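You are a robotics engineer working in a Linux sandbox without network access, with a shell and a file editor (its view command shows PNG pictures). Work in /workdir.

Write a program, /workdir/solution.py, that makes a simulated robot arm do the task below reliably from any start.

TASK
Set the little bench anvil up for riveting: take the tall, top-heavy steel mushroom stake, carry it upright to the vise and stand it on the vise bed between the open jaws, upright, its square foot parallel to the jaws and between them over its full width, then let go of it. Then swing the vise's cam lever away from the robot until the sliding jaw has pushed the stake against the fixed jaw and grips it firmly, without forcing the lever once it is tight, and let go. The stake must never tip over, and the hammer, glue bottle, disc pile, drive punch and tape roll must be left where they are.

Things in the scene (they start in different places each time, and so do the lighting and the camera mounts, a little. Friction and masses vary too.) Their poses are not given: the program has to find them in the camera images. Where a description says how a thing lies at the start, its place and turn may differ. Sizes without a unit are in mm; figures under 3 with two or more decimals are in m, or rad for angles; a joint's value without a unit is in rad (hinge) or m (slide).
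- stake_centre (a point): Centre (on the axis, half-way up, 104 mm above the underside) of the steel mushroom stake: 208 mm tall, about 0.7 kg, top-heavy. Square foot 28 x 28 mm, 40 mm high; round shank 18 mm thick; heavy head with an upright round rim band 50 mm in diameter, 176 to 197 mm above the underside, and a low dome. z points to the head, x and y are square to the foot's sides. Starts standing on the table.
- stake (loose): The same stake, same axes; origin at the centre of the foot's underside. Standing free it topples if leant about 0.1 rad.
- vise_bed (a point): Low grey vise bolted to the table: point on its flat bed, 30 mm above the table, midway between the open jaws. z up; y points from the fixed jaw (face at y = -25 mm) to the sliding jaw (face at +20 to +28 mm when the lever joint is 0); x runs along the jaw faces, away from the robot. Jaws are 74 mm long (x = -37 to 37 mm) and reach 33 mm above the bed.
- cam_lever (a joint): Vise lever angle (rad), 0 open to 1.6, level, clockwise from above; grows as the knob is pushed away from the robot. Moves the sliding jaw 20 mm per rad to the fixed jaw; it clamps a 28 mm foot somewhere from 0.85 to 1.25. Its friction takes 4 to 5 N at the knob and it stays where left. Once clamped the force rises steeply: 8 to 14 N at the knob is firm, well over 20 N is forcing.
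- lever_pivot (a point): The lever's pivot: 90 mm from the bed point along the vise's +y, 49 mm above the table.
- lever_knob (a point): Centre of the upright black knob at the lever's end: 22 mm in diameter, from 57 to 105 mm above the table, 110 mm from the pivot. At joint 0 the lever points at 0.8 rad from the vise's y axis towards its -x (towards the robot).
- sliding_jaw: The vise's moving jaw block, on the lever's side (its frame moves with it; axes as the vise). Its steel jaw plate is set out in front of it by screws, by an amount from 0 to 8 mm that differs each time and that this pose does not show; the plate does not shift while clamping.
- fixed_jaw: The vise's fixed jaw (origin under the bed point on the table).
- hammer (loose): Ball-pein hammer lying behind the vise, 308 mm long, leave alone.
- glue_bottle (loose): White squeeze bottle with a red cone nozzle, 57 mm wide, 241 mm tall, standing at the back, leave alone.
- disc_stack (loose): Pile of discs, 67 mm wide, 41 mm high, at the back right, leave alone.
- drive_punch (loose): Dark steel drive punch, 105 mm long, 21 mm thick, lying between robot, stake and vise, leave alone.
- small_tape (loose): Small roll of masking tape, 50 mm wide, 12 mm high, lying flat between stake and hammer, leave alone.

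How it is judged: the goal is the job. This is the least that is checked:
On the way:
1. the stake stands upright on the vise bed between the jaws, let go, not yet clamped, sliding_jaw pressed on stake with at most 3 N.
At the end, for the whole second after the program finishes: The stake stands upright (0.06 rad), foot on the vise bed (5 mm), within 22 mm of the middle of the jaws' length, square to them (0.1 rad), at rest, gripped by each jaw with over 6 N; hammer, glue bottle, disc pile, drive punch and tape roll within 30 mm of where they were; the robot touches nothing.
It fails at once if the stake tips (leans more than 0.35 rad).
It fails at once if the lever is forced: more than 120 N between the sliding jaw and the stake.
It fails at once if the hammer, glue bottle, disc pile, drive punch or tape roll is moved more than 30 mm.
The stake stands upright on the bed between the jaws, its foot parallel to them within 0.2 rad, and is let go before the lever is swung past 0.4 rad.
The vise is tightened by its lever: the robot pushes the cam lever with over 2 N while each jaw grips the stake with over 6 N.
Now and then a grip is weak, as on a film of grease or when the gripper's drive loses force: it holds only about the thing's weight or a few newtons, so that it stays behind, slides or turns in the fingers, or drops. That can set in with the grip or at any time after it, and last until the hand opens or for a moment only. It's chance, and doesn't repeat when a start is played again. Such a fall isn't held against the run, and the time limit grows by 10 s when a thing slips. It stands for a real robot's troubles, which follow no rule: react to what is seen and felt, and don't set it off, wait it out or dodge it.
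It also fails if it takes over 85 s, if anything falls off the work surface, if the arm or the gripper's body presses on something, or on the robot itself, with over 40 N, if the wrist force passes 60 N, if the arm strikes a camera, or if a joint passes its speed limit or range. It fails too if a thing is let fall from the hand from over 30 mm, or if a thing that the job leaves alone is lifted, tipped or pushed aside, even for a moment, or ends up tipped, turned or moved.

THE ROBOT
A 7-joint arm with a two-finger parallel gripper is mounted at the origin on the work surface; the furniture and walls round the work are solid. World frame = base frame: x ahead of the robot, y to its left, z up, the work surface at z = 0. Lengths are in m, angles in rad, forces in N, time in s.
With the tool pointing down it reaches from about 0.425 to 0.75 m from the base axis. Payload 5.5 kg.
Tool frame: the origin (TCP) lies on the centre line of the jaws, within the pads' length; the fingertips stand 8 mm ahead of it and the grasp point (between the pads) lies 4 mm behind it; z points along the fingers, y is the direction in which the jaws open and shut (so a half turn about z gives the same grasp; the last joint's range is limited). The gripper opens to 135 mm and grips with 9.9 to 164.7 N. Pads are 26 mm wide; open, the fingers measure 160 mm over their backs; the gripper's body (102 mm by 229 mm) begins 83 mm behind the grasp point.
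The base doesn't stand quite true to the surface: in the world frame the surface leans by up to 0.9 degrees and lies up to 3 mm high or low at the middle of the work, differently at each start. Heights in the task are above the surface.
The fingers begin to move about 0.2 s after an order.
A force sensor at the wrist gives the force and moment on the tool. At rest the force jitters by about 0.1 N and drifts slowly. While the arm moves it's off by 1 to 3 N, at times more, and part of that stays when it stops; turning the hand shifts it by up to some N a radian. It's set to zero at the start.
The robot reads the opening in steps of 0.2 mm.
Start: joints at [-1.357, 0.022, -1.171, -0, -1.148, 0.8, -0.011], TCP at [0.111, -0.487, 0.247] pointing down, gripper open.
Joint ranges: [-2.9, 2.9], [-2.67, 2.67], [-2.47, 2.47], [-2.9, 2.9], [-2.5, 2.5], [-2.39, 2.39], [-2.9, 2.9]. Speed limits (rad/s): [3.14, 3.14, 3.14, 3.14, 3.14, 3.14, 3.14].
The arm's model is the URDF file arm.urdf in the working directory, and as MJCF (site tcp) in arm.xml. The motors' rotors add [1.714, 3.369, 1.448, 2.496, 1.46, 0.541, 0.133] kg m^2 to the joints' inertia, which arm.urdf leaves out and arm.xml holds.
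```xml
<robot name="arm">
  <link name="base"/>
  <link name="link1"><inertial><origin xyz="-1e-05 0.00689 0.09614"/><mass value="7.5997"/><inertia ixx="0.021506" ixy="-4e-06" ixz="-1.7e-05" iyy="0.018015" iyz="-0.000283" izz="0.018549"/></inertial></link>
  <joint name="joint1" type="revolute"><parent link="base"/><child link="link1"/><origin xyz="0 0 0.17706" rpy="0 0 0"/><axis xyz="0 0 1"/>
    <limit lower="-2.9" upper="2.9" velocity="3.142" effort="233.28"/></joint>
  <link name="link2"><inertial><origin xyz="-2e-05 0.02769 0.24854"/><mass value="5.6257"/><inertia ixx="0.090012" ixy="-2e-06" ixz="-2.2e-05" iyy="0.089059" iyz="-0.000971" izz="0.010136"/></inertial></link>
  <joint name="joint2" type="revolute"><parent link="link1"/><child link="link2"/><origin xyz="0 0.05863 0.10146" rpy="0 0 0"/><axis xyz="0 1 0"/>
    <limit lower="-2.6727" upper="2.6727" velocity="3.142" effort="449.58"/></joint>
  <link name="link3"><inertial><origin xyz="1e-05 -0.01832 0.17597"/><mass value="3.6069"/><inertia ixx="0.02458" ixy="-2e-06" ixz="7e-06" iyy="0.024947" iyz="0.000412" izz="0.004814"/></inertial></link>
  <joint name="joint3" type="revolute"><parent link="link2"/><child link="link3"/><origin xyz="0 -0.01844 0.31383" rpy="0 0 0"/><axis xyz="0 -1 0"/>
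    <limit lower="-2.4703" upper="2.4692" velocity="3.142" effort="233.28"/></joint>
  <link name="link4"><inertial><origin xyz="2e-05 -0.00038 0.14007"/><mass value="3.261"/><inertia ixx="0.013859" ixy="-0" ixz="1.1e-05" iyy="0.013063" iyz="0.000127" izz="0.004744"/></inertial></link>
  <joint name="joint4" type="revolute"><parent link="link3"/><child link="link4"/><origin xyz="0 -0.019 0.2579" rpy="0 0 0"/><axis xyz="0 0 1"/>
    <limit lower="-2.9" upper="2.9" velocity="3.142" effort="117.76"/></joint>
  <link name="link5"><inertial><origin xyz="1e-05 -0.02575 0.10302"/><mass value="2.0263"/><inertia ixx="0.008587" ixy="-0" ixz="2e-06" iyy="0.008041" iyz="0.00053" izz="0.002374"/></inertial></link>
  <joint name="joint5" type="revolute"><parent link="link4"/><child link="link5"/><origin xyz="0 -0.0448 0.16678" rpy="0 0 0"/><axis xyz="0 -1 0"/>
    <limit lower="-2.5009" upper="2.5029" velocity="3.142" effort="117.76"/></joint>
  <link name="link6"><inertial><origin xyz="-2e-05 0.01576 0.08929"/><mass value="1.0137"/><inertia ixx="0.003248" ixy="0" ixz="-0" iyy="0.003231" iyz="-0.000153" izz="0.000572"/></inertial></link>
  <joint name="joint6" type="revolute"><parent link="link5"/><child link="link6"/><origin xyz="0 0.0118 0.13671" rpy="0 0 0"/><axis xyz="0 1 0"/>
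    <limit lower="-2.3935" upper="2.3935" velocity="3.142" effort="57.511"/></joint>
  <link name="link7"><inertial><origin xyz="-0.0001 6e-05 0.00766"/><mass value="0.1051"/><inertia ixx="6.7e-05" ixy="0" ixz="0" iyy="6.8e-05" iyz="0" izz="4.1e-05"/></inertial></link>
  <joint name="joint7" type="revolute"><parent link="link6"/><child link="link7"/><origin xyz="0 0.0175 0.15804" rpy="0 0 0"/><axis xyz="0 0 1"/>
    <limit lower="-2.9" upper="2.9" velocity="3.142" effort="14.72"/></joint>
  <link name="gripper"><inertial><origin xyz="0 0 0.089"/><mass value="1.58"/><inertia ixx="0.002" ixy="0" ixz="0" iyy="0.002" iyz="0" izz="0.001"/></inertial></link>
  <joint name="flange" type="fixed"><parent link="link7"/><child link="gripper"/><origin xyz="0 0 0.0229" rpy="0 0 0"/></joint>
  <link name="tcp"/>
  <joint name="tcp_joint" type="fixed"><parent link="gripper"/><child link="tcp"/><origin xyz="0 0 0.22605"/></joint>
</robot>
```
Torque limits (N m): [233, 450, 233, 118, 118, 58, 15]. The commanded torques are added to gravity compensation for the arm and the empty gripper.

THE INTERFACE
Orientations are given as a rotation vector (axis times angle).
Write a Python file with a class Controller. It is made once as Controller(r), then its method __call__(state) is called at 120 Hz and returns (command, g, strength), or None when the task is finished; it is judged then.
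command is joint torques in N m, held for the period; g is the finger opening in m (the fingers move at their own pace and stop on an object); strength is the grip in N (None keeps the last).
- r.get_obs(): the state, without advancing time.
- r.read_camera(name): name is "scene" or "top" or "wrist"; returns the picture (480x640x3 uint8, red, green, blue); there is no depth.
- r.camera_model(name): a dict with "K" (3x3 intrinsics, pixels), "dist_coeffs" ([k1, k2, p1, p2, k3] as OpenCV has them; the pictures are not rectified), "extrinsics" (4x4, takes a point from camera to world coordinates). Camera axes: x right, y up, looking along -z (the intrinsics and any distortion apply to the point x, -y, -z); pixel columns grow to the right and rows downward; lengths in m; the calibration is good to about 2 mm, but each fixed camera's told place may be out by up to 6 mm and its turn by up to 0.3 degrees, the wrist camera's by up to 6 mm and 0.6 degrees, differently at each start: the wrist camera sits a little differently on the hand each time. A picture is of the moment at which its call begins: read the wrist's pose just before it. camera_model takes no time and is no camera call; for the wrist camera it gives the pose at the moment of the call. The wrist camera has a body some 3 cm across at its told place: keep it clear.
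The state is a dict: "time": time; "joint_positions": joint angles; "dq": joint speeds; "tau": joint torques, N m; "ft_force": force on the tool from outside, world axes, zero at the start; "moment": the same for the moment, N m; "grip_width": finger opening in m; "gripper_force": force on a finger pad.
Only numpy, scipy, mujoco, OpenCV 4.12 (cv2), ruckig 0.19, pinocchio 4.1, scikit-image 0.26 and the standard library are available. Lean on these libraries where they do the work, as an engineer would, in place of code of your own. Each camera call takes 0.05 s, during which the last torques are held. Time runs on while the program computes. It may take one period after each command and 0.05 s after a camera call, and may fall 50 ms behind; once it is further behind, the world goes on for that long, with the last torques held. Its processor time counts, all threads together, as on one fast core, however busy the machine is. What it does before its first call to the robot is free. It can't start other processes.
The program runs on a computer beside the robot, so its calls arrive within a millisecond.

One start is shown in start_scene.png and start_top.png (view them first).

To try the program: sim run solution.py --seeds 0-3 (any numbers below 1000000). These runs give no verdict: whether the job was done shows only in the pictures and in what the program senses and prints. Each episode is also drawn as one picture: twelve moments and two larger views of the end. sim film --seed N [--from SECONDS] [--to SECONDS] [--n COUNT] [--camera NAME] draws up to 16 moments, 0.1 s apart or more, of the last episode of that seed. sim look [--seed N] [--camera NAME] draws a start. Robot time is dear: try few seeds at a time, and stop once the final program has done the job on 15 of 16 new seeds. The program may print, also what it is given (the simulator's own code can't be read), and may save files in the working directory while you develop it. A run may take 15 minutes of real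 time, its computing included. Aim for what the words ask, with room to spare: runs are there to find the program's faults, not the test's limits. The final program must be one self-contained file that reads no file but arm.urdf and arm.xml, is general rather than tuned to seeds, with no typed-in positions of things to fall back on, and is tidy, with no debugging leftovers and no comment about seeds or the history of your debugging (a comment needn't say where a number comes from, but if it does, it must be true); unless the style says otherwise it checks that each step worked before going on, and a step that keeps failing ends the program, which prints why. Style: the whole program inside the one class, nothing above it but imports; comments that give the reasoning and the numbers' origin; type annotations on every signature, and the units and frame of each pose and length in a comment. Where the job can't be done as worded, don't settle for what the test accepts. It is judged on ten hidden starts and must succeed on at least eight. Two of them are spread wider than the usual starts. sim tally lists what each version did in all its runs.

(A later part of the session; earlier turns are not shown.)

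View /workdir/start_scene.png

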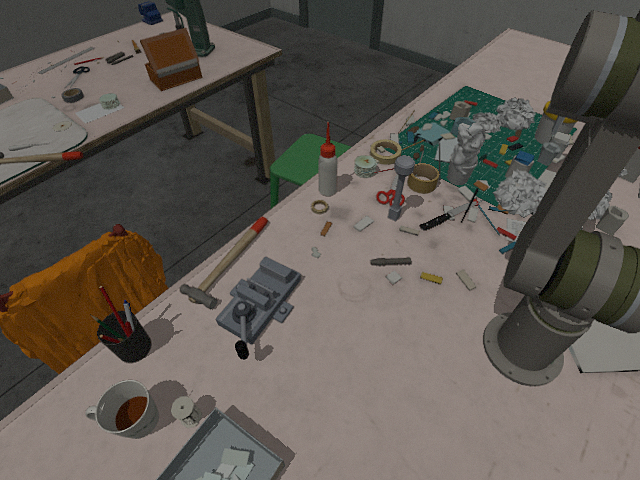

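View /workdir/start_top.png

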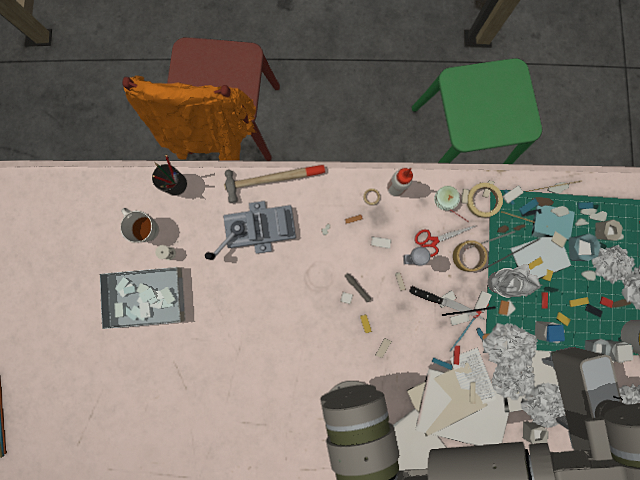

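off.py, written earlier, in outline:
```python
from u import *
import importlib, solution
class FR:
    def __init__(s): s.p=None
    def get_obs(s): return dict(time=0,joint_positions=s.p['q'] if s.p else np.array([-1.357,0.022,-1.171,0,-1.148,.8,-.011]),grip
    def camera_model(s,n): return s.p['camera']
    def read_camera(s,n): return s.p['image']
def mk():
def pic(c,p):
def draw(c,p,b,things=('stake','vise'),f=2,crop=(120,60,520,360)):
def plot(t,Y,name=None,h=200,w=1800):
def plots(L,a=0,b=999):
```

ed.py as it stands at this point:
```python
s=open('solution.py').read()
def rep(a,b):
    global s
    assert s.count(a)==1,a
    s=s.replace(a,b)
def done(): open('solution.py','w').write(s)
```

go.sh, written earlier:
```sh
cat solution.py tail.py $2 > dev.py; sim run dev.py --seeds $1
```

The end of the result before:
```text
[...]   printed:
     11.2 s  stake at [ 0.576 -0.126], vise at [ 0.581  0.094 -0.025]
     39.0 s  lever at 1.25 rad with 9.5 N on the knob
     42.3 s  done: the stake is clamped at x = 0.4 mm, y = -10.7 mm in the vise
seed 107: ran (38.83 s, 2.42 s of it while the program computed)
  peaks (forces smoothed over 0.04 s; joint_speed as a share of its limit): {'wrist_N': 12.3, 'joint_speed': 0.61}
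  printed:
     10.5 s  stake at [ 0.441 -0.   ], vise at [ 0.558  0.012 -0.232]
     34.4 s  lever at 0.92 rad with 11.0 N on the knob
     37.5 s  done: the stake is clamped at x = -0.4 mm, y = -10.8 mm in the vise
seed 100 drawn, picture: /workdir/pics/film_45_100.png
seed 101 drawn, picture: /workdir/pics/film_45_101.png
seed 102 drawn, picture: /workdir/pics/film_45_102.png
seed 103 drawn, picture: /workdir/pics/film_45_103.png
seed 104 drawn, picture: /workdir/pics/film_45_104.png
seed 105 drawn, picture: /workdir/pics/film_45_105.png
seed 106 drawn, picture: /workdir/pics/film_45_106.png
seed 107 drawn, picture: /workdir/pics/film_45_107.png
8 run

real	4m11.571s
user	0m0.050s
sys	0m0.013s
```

```bash
cd /workdir; sim film --seed 100 --from 17.0 --to 21 --n 9 --camera wrist
```

View /workdir/pics/film_45_100.png

```text
picture: /workdir/pics/part_1_100.png
```

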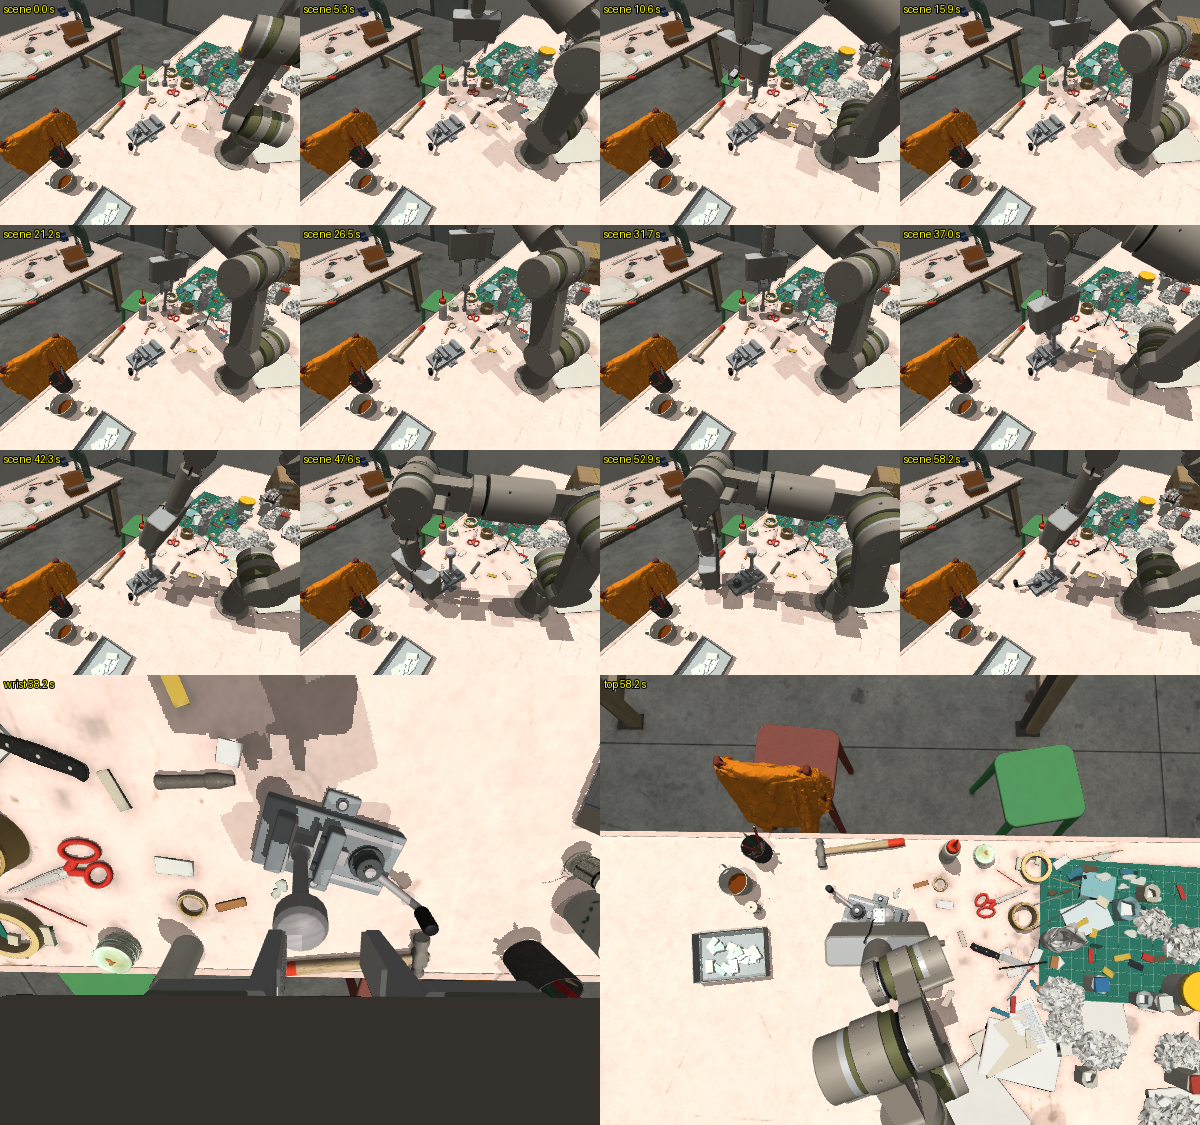

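View /workdir/pics/part_1_100.png

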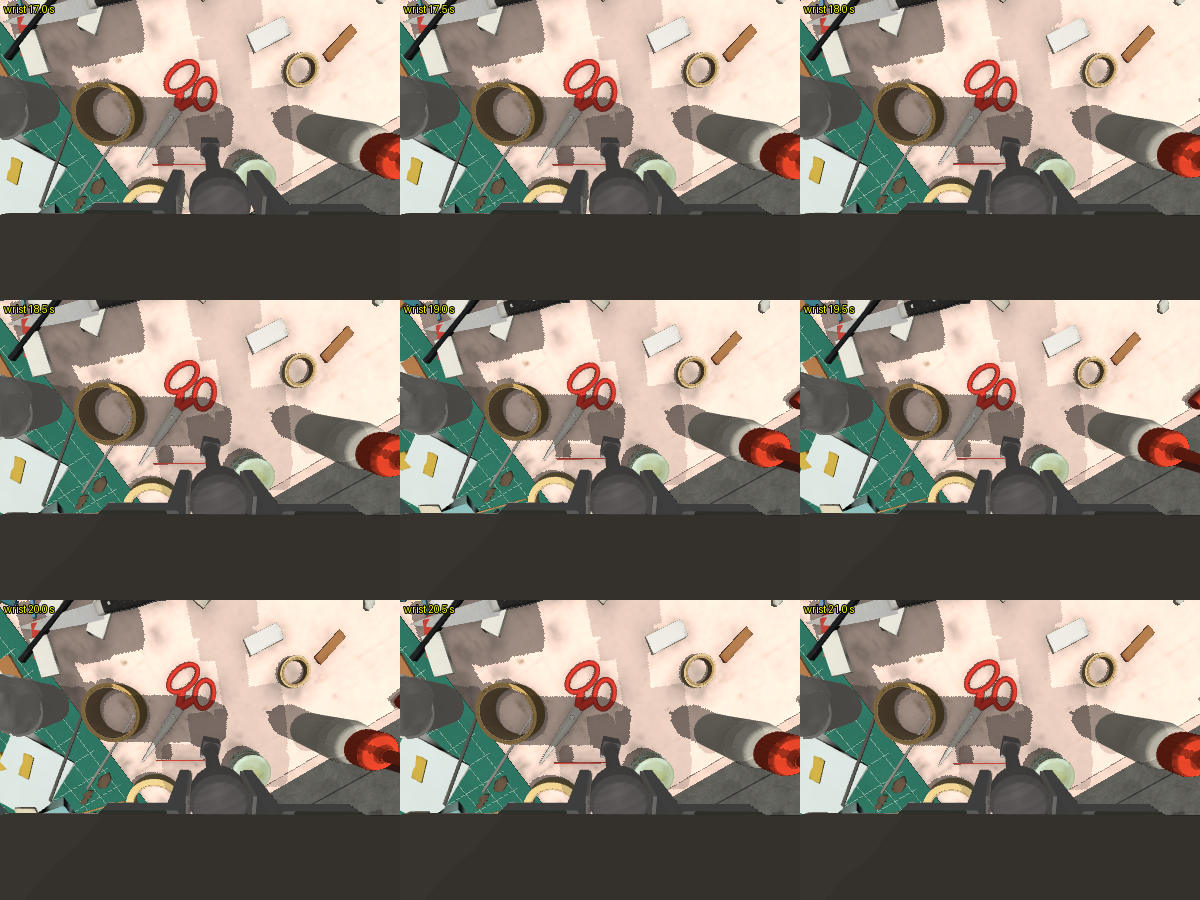

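```bash
cd /workdir; cat > dbg.py <<'E'


Dev = Controller
class Controller(Dev):
    def check_hang(s):
        s.follow_hand(); e=s.stake_point(0); b=s.belief.copy()
        try: yield from super().check_hang()
        finally: print('hang',(s.stake_point(0)-e).round(4),(s.belief-b)[13:].round(4))
        s.n=getattr(s,'n',0)+1
        if s.n==1: raise s.Failed('enough')
E
sh go.sh 100 dbg.py
```

```text
seed 100: ran (19.31 s, 2.18 s of it while the program computed)
  peaks (forces smoothed over 0.04 s; joint_speed as a share of its limit): {'wrist_N': 8.48, 'joint_speed': 0.59}
  printed:
    tag 3542_987
       scores [0.79 0.76 0.74 0.74 0.78 0.82] lever 0.104 tab [ 0.0015 -0.0088  0.0021]
     11.7 s  stake at [ 0.585 -0.25 ], vise at [ 0.44   0.123 -0.283]
    hang [ 0.0004 -0.0009 -0.0001] [ 0.0002  0.0001 -0.0048 -0.0001 -0.001   0.0052]
     17.9 s  giving up: enough
seed 100 drawn, picture: /workdir/pics/film_46_100.png
1 run
```

```bash
cd /workdir; cat > t6.py <<'E'
from off import *
import glob
im=cv2.imread('pics/part_1_100.png')[...,::-1]
T=[im[r*300+125:r*300+220,c*400+175:c*400+265] for r,c in ((0,1),(0,2),(1,0),(1,1),(1,2),(2,0))]
T=[cv2.resize((255*(t/255.)**.5).astype('u1'),None,fx=3.5,fy=3.5,interpolation=cv2.INTER_CUBIC) for t in T]
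g=grid(T,6); g[::20,::4]=(0,255,0); save('a.png',g)
rng=np.random.default_rng(0)
for f in sorted(glob.glob('d/s*.pkl')):
    P,_,_=load(f[3:-4])
    for p in P:
        if p['name']!='wrist' or not .047<p['w']<.0495 or abs(p['belief'][16]-.224)>.003 or 'after' not in p: continue
        c=mk(); c.belief=p['belief'].copy(); out=[]
        for k in range(8):
            q=dict(p); q['image']=np.clip(p['image']+rng.normal(0,1.5,p['image'].shape),0,255).astype('u1')
            c.belief=p['belief'].copy(); c.belief[13:15]+=rng.normal(0,.0004,2); e=c.stake_point(0); V=[('stake',pic(c,q))]
            c.sweep(V,16,c.belief[16]-np.arange(0,.04,.002)); sp=np.zeros(19); sp[13:]=.0005,.0005,.05,.005,.03,.03
            sc=c.fit(V,sp,0)[0]; m=c.stake_point(0)-e; out.append((sc,np.hypot(*m[:2])*1e3,m[2]*1e3))
        o=np.array(out); print(f,round(p['t']),'score min %.2f  xy max %.1f  z %.1f..%.1f'%(o[:,0].min(),o[:,1].max(),o[:,2].min(),o[:,2].max()))
E
OMP_NUM_THREADS=1 python t6.py
```

View /workdir/a.png

```text
d/s3486_774.pkl 19 score min 0.46  xy max 1.4  z -3.0..1.5
d/s3497_1055.pkl 33 score min 0.46  xy max 1.1  z 0.3..2.9
d/s3542_812.pkl 20 score min 0.38  xy max 2.7  z -2.5..0.5
d/s3542_987.pkl 18 score min 0.70  xy max 1.6  z -1.2..1.0
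d/s3562_729.pkl 32 score min 0.49  xy max 0.9  z -1.0..1.3
d/s3563_785.pkl 32 score min 0.47  xy max 0.8  z -0.6..0.9
d/s3593_766.pkl 21 score min 0.52  xy max 1.3  z -2.3..0.3
d/s3677_1135.pkl 31 score min 0.47  xy max 0.9  z -1.3..1.7
d/s3719_1112.pkl 20 score min 0.50  xy max 1.0  z -1.0..2.8
d/s3733_712.pkl 31 score min 0.58  xy max 0.7  z -0.1..1.7
d/s3849_922.pkl 23 score min 0.44  xy max 1.9  z -1.5..3.0
d/s3881_971.pkl 21 score min 0.57  xy max 1.1  z -1.6..2.9
d/s3920_926.pkl 33 score min 0.56  xy max 1.6  z -3.5..0.3
```

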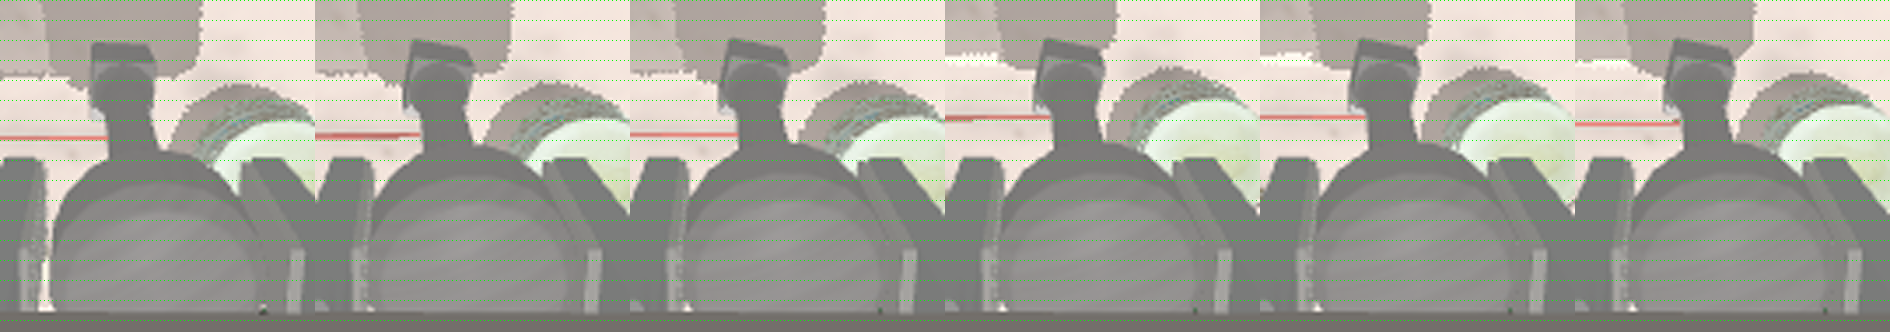

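```bash
cd /workdir; python - <<'E'
from ed import *
import ed
a=ed.s.index('    def check_hang('); b=ed.s.index('    def follow_hand(')
ed.s=ed.s[:a]+'''    def check_hang(self) -> Steps:
        """A creep or a turn in the fingers cannot be felt, so look how the stake really hangs."""
        self.follow_hand()
        taken, foot = self.belief.copy(), self.stake_point(0)
        views = [("stake", (yield from self.snap("wrist")))]
        yield from self.rest()
        self.sweep(views, self.STAKE_HEIGHT, taken[self.STAKE_HEIGHT] - np.arange(0, 0.04, 0.002))
        slide = taken[self.STAKE_HEIGHT] - self.belief[self.STAKE_HEIGHT]
        # From the camera, 1 mm of shift along the pads looks like 3 mm of slide, so a small slide
        # is taken for a shift; one that would cost the clearance over the bed is not.
        if slide > 0.007:
            raise self.Slipped(f"it has slid {1000 * slide:.0f} mm down the pads")
        self.belief = taken.copy()
        spread = np.zeros(19)
        spread[self.STAKE_XY], spread[self.STAKE_LEAN] = 0.002, 0.03
        self.fit(views, spread, 0.0)
        self.sweep(views, self.STAKE_YAW, taken[self.STAKE_YAW] + np.linspace(-0.4, 0.4, 21))
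        spread[self.STAKE_YAW] = 0.1
        score = self.fit(views, spread, 0.0)[0]
        # The head may be seen against the equally grey vise, so half the usual score will do.
        if score < 0.5 * self.SEEN or np.linalg.norm(self.stake_point(0) - foot) > 0.008:
            raise self.Slipped("it no longer hangs upright")
        self.in_hand = np.linalg.inv(self.tool()) @ self.stake_frame(self.belief)

'''+ed.s[b:]
done()
E
cat > t7.py <<'E'
from off import *
import glob
rng=np.random.default_rng(0)
def run(p,d):
    c=mk(); c.belief=p['belief'].copy(); c.r.p=p; c.state=c.r.get_obs(); c.belief[13:]+=d
    c.in_hand=np.linalg.inv(c.tool())@c.stake_frame(c.belief)
    try:
        for _ in c.check_hang(): pass
    except c.Slipped as e: return None
    return np.r_[c.stake_point(0)[:2],c.belief[15]]
for f in sorted(glob.glob('d/s*.pkl')):
    P,_,_=load(f[3:-4])
    for p in P:
        if p['name']!='wrist' or not .047<p['w']<.0495 or abs(p['belief'][16]-.224)>.003 or 'after' not in p: continue
        ref=run(p,np.zeros(6))
        o=[run(p,np.r_[rng.uniform(-.0015,.0015,2),rng.uniform(-.25,.25),0,0,0]) for k in range(10)]
        ok=np.array([x for x in o if x is not None]); e=np.abs(ok-ref).max(0)
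        print(f,'false alarms',10-len(ok),'err mm',(e[:2]*1e3).round(1),'yaw %.3f'%e[2],'ref yaw %.3f'%(ref[2]-p['after'][15]),'caught',[run(p,np.r_[0,0,0,z,0,0]) is None for z in (.006,.009,.012,.02,.037)])
E
OMP_NUM_THREADS=1 python t7.py
```

```text
d/s3486_774.pkl false alarms 0 err mm [0. 0.] yaw 0.005 ref yaw 0.000 caught [False, True, True, True, True]
d/s3497_1055.pkl false alarms 0 err mm [0. 0.] yaw 0.006 ref yaw -0.002 caught [False, True, True, True, True]
d/s3542_812.pkl false alarms 2 err mm [0.  0.3] yaw 0.005 ref yaw 0.006 caught [True, True, True, True, True]
d/s3542_987.pkl false alarms 0 err mm [0. 0.] yaw 0.003 ref yaw -0.002 caught [True, True, True, True, True]
d/s3562_729.pkl false alarms 0 err mm [0.1 0.1] yaw 0.005 ref yaw -0.013 caught [False, True, True, True, True]
d/s3563_785.pkl false alarms 0 err mm [0.1 0.2] yaw 0.012 ref yaw 0.002 caught [True, True, True, True, True]
d/s3593_766.pkl false alarms 0 err mm [0.1 0.1] yaw 0.008 ref yaw -0.015 caught [False, True, True, True, True]
d/s3677_1135.pkl false alarms 0 err mm [0. 0.] yaw 0.004 ref yaw 0.008 caught [False, True, True, True, True]
d/s3719_1112.pkl false alarms 0 err mm [0.1 0.1] yaw 0.009 ref yaw 0.009 caught [False, True, True, True, True]
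d/s3733_712.pkl false alarms 0 err mm [0.  0.1] yaw 0.010 ref yaw 0.009 caught [False, True, True, True, True]
d/s3849_922.pkl false alarms 0 err mm [0.  0.1] yaw 0.007 ref yaw 0.004 caught [False, True, True, True, True]
d/s3881_971.pkl false alarms 0 err mm [0.1 0. ] yaw 0.005 ref yaw -0.010 caught [True, True, True, True, True]
d/s3920_926.pkl false alarms 0 err mm [0. 0.] yaw 0.005 ref yaw 0.009 caught [True, True, True, True, True]
```

```bash
cd /workdir; md5sum solution.py; sim run solution.py --seeds 200-207
```

```text
4bd7a611c8cec639961143abc1f4dd1c  solution.py
seed 200: ran (44.56 s, 3.08 s of it while the program computed)
  peaks (forces smoothed over 0.04 s; joint_speed as a share of its limit): {'wrist_N': 11.81, 'joint_speed': 0.59}
  printed:
     12.1 s  stake at [ 0.565 -0.084], vise at [ 0.484  0.207 -0.188]
     40.0 s  lever at 1.14 rad with 10.5 N on the knob
     43.3 s  done: the stake is clamped at x = -1.1 mm, y = -11.1 mm in the vise
seed 201: ran (39.93 s, 2.27 s of it while the program computed)
  peaks (forces smoothed over 0.04 s; joint_speed as a share of its limit): {'wrist_N': 12.03, 'joint_speed': 0.62}
  printed:
     10.8 s  stake at [ 0.536 -0.146], vise at [0.609 0.042 0.05 ]
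     35.6 s  lever at 0.89 rad with 10.2 N on the knob
     38.6 s  done: the stake is clamped at x = -0.7 mm, y = -10.4 mm in the vise
seed 202: ran (42.15 s, 3.08 s of it while the program computed)
  peaks (forces smoothed over 0.04 s; joint_speed as a share of its limit): {'wrist_N': 12.39, 'joint_speed': 0.62}
  printed:
     11.7 s  stake at [ 0.493 -0.106], vise at [0.433 0.118 0.114]
     37.8 s  lever at 0.92 rad with 10.6 N on the knob
     40.9 s  done: the stake is clamped at x = -0.6 mm, y = -10.8 mm in the vise
seed 203: ran (43.49 s, 4.05 s of it while the program computed)
  peaks (forces smoothed over 0.04 s; joint_speed as a share of its limit): {'wrist_N': 11.99, 'joint_speed': 0.59}
  printed:
     12.6 s  stake at [ 0.498 -0.06 ], vise at [ 0.474  0.157 -0.165]
     39.0 s  lever at 0.92 rad with 10.2 N on the knob
     42.2 s  done: the stake is clamped at x = -0.4 mm, y = -10.1 mm in the vise
seed 204: ran (41.69 s, 2.96 s of it while the program computed)
  peaks (forces smoothed over 0.04 s; joint_speed as a share of its limit): {'wrist_N': 12.61, 'joint_speed': 0.59}
  printed:
     11.7 s  stake at [ 0.451 -0.178], vise at [ 0.537  0.116 -0.164]
     37.2 s  lever at 0.98 rad with 11.3 N on the knob
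     40.4 s  done: the stake is clamped at x = -0.5 mm, y = -10.9 mm in the vise
seed 205: ran (41.83 s, 3.01 s of it while the program computed)
  peaks (forces smoothed over 0.04 s; joint_speed as a share of its limit): {'wrist_N': 11.68, 'joint_speed': 0.6}
  printed:
     11.7 s  stake at [ 0.453 -0.005], vise at [ 0.467  0.17  -0.283]
     37.2 s  lever at 1.01 rad with 10.4 N on the knob
     40.5 s  done: the stake is clamped at x = -0.4 mm, y = -10.9 mm in the vise
seed 206: ran (40.77 s, 2.73 s of it while the program computed)
  peaks (forces smoothed over 0.04 s; joint_speed as a share of its limit): {'wrist_N': 12.29, 'joint_speed': 0.62}
  printed:
     11.3 s  stake at [ 0.539 -0.188], vise at [ 0.542  0.03  -0.102]
     36.4 s  lever at 0.94 rad with 10.9 N on the knob
     39.5 s  done: the stake is clamped at x = -1.0 mm, y = -11.1 mm in the vise
seed 207: ran (42.22 s, 2.63 s of it while the program computed)
  peaks (forces smoothed over 0.04 s; joint_speed as a share of its limit): {'wrist_N': 12.77, 'joint_speed': 0.61}
  printed:
     11.8 s  stake at [ 0.629 -0.103], vise at [0.507 0.15  0.038]
     37.8 s  lever at 0.87 rad with 11.3 N on the knob
     40.9 s  done: the stake is clamped at x = -0.7 mm, y = -10.4 mm in the vise
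seed 200 drawn, picture: /workdir/pics/film_54_200.png
seed 201 drawn, picture: /workdir/pics/film_54_201.png
seed 202 drawn, picture: /workdir/pics/film_54_202.png
seed 203 drawn, picture: /workdir/pics/film_54_203.png
seed 204 drawn, picture: /workdir/pics/film_54_204.png
seed 205 drawn, picture: /workdir/pics/film_54_205.png
seed 206 drawn, picture: /workdir/pics/film_54_206.png
seed 207 drawn, picture: /workdir/pics/film_54_207.png
8 run
```

```bash
cd /workdir; sim run solution.py --seeds 208-215; python -c "
import cv2,glob,numpy as np
F=[sorted(glob.glob(f'pics/film_*_{s}.png'))[-1] for s in range(200,216)]
I=[cv2.imread(f) for f in F]
g=lambda T:np.vstack([np.hstack(T[i:i+4]) for i in range(0,16,4)])
cv2.imwrite('a.png',g([i[700:1000,60:540] for i in I]))
cv2.imwrite('b.png',g([cv2.resize(np.hstack([i[50:170,80:220],i[500:620,980:1120]]),None,fx=1.7,fy=1.7,interpolation=cv2.INTER_CUBIC) for i in I]))
"
```

View /workdir/a.png

View /workdir/b.png

```text
seed 208: ran (47.59 s, 3.02 s of it while the program computed)
  peaks (forces smoothed over 0.04 s; joint_speed as a share of its limit): {'wrist_N': 12.57, 'joint_speed': 0.6}
  printed:
     12.7 s  stake at [ 0.657 -0.066], vise at [0.464 0.151 0.021]
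     43.0 s  lever at 1.21 rad with 10.7 N on the knob
     46.3 s  done: the stake is clamped at x = -0.0 mm, y = -10.6 mm in the vise
seed 209: ran (43.81 s, 4.33 s of it while the program computed)
  peaks (forces smoothed over 0.04 s; joint_speed as a share of its limit): {'wrist_N': 11.37, 'joint_speed': 0.59}
  printed:
     12.8 s  stake at [ 0.508 -0.027], vise at [ 0.53   0.138 -0.292]
     39.2 s  lever at 1.14 rad with 9.8 N on the knob
     42.5 s  done: the stake is clamped at x = -1.1 mm, y = -10.8 mm in the vise
seed 210: ran (42.02 s, 2.28 s of it while the program computed)
  peaks (forces smoothed over 0.04 s; joint_speed as a share of its limit): {'wrist_N': 11.51, 'joint_speed': 0.58}
  printed:
     11.5 s  stake at [ 0.449 -0.063], vise at [0.453 0.24  0.072]
     37.5 s  lever at 1.03 rad with 10.6 N on the knob
     40.7 s  done: the stake is clamped at x = -0.8 mm, y = -10.9 mm in the vise
seed 211: ran (43.57 s, 2.43 s of it while the program computed)
  peaks (forces smoothed over 0.04 s; joint_speed as a share of its limit): {'wrist_N': 12.86, 'joint_speed': 0.62}
  printed:
     11.6 s  stake at [ 0.588 -0.184], vise at [0.454 0.078 0.081]
     39.2 s  lever at 1.02 rad with 10.6 N on the knob
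     42.3 s  done: the stake is clamped at x = -1.0 mm, y = -11.0 mm in the vise
seed 212: ran (44.35 s, 2.64 s of it while the program computed)
  peaks (forces smoothed over 0.04 s; joint_speed as a share of its limit): {'wrist_N': 11.38, 'joint_speed': 0.59}
  printed:
     11.7 s  stake at [ 0.545 -0.036], vise at [ 0.512  0.208 -0.062]
     39.7 s  lever at 1.27 rad with 10.7 N on the knob
     43.0 s  done: the stake is clamped at x = -0.8 mm, y = -10.7 mm in the vise
seed 213: ran (53.74 s, 2.66 s of it while the program computed)
  peaks (forces smoothed over 0.04 s; joint_speed as a share of its limit): {'wrist_N': 12.17, 'joint_speed': 0.61}
  printed:
     11.6 s  stake at [ 0.419 -0.157], vise at [ 0.514  0.205 -0.07 ]
     16.7 s  putting the stake down: its weight did not come onto the hand
     33.0 s  putting the stake down: it met the bed early, so it has slid in the fingers
     49.1 s  lever at 1.25 rad with 10.3 N on the knob
     52.4 s  done: the stake is clamped at x = 0.6 mm, y = -10.5 mm in the vise
seed 214: ran (40.55 s, 2.71 s of it while the program computed)
  peaks (forces smoothed over 0.04 s; joint_speed as a share of its limit): {'wrist_N': 11.89, 'joint_speed': 0.62}
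  printed:
     11.5 s  stake at [0.473 0.01 ], vise at [0.556 0.193 0.239]
     36.2 s  lever at 1.00 rad with 10.2 N on the knob
     39.2 s  done: the stake is clamped at x = -0.0 mm, y = -10.6 mm in the vise
seed 215: ran (43.89 s, 2.73 s of it while the program computed)
  peaks (forces smoothed over 0.04 s; joint_speed as a share of its limit): {'wrist_N': 11.53, 'joint_speed': 0.61}
  printed:
     11.7 s  stake at [ 0.529 -0.172], vise at [0.514 0.137 0.021]
     39.3 s  lever at 1.20 rad with 10.4 N on the knob
     42.6 s  done: the stake is clamped at x = 0.1 mm, y = -10.9 mm in the vise
seed 208 drawn, picture: /workdir/pics/film_62_208.png
seed 209 drawn, picture: /workdir/pics/film_62_209.png
seed 210 drawn, picture: /workdir/pics/film_62_210.png
seed 211 drawn, picture: /workdir/pics/film_62_211.png
seed 212 drawn, picture: /workdir/pics/film_62_212.png
seed 213 drawn, picture: /workdir/pics/film_62_213.png
seed 214 drawn, picture: /workdir/pics/film_62_214.png
seed 215 drawn, picture: /workdir/pics/film_62_215.png
8 run
```

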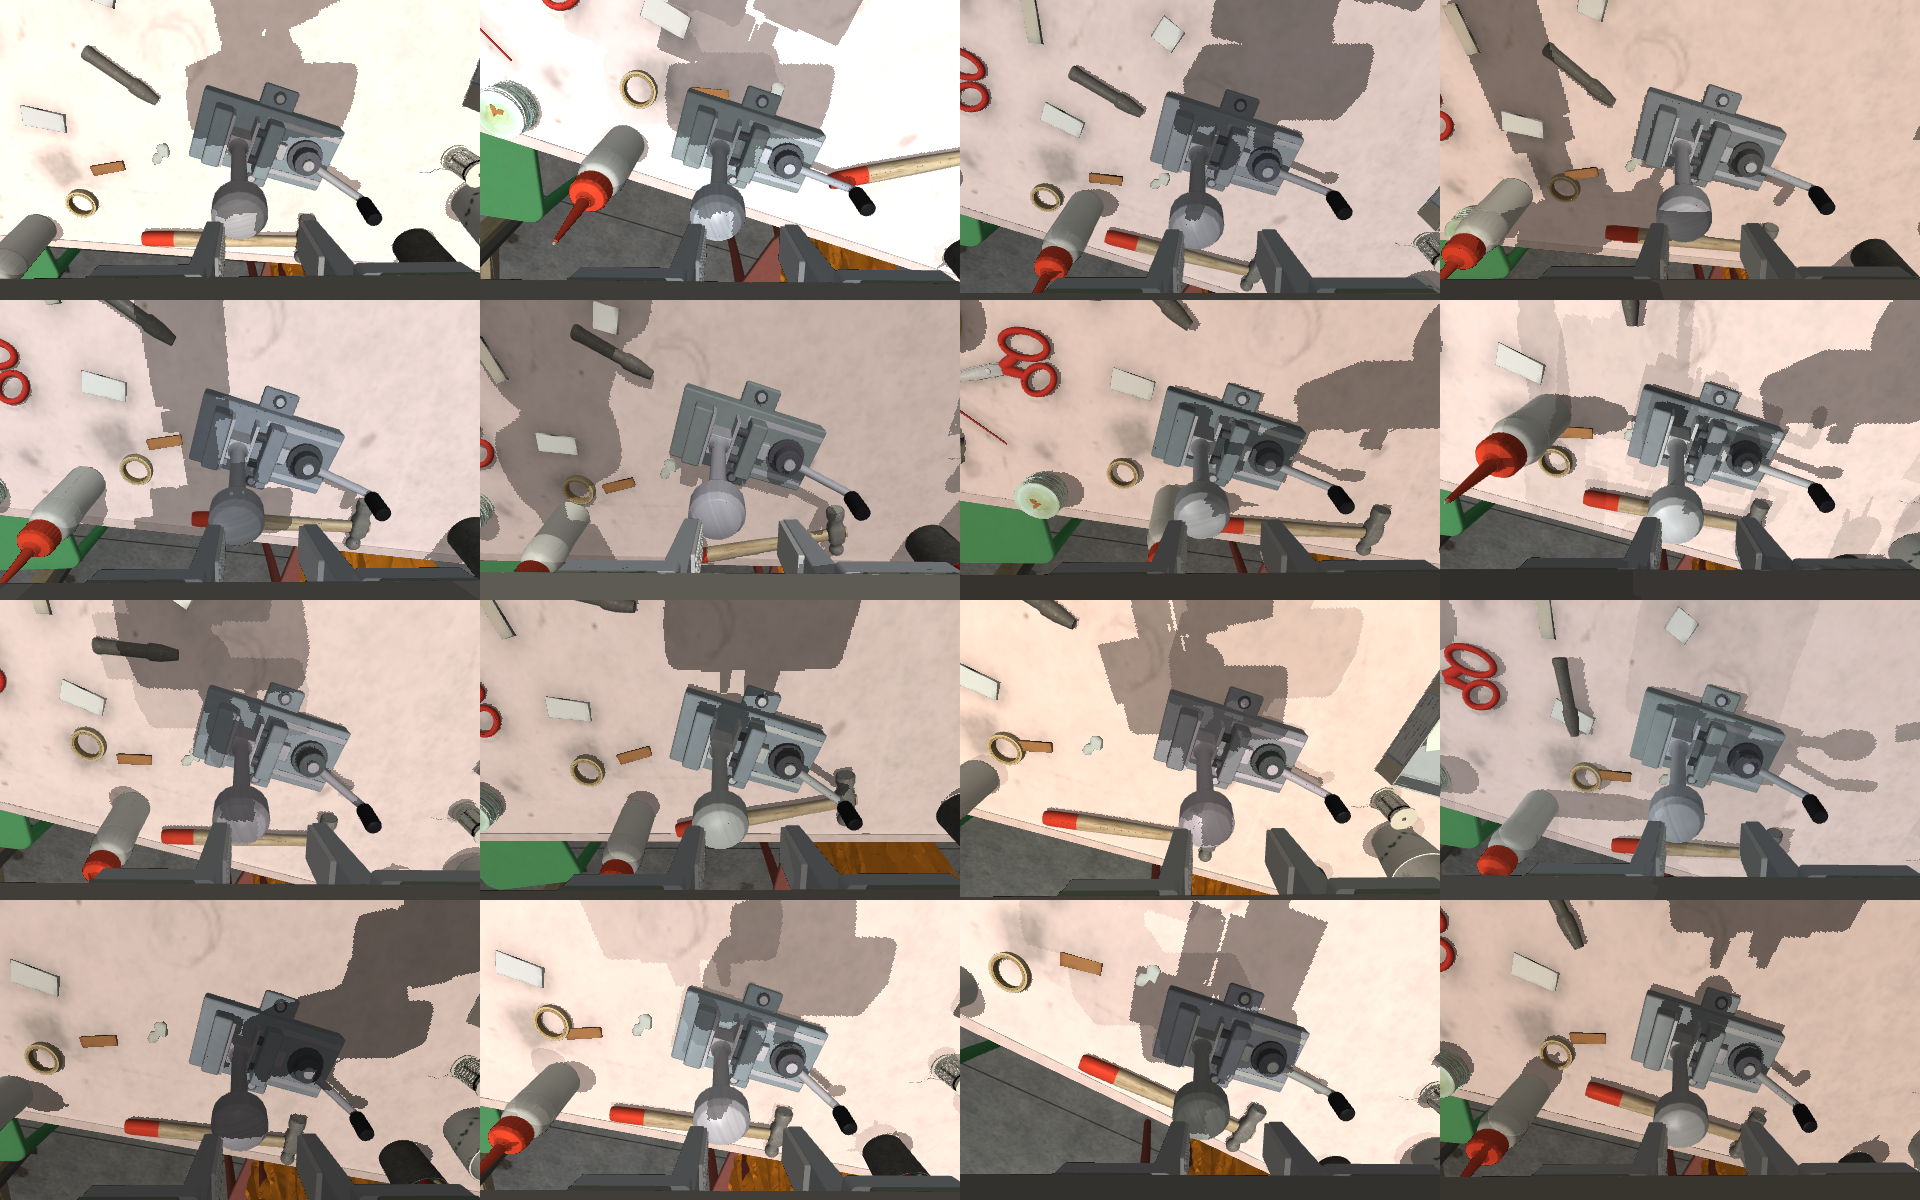

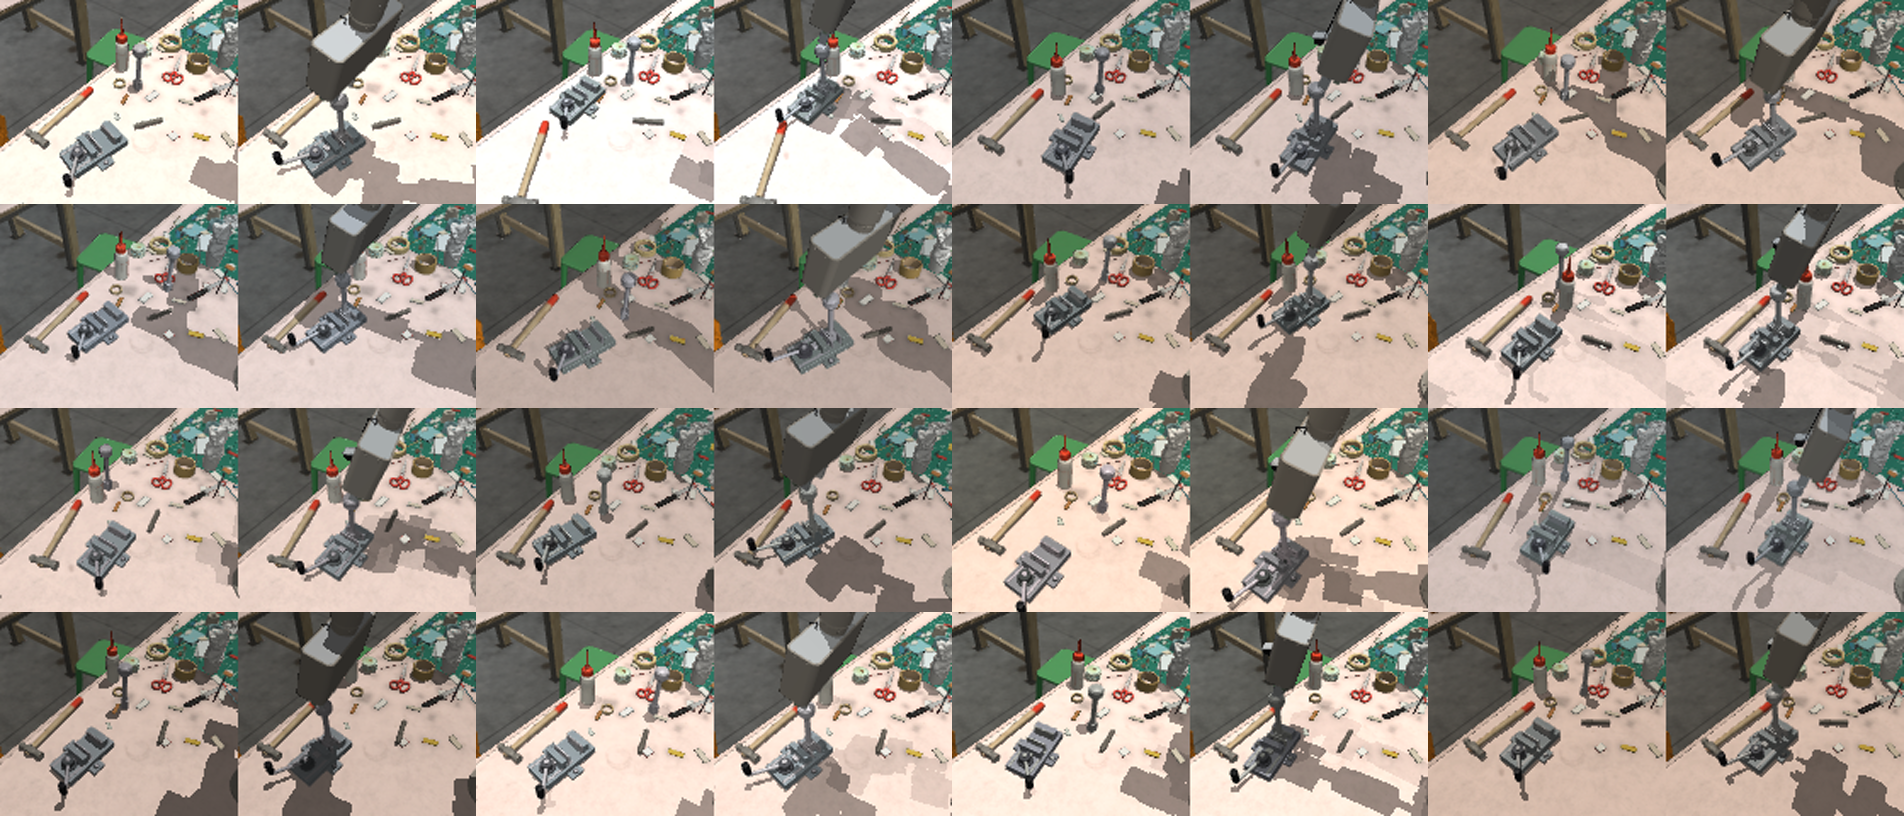

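```bash
cd /workdir; md5sum solution.py; grep -nEi "dbg|seed|pickle|open\(" solution.py; python - <<'E'
import ast
t=ast.parse(open('solution.py').read())
print({type(n).__name__ for n in t.body})
print([n.name for n in ast.walk(t) if isinstance(n,ast.FunctionDef) and (n.returns is None or any(a.annotation is None and a.arg!='self' for a in n.args.args))])
E
sim tally
```

```text
4bd7a611c8cec639961143abc1f4dd1c  solution.py
{'ImportFrom', 'Import', 'ClassDef'}
[]
version 1, probe.py: 14 runs, on seeds 0-13; peak wrist force 0 N, highest fall 0 mm, largest shift of a thing to be left alone 2 mm
version 2, probe2.py: 1 runs, on seeds 1; peak wrist force 2 N, highest fall 0 mm, largest shift of a thing to be left alone 1 mm
version 3, dev.py: 1 runs, on seeds 1; peak wrist force 12 N, highest fall 0 mm, largest shift of a thing to be left alone 1 mm
version 4, dev.py: 6 runs, on seeds 2-7; peak wrist force 62 N, highest fall 0 mm, largest shift of a thing to be left alone 1 mm
version 5, dev.py: 4 runs, on seeds 2-4,6; peak wrist force 12 N, highest fall 0 mm, largest shift of a thing to be left alone 1 mm
version 6, dev.py: 8 runs, on seeds 20-27; peak wrist force 15 N, highest fall 0 mm, largest shift of a thing to be left alone 1 mm
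version 7, dev.py: 3 runs, on seeds 21,23,26; peak wrist force 12 N, highest fall 0 mm, largest shift of a thing to be left alone 1 mm
version 8, solution.py: 8 runs, on seeds 100-107; peak wrist force 13 N, highest fall 0 mm, largest shift of a thing to be left alone 1 mm
version 9, dev.py: 1 runs, on seeds 100; peak wrist force 8 N, highest fall 0 mm, largest shift of a thing to be left alone 1 mm
version 10, solution.py as it stands: 16 runs, on seeds 200-215; peak wrist force 13 N, highest fall 0 mm, largest shift of a thing to be left alone 1 mm
```

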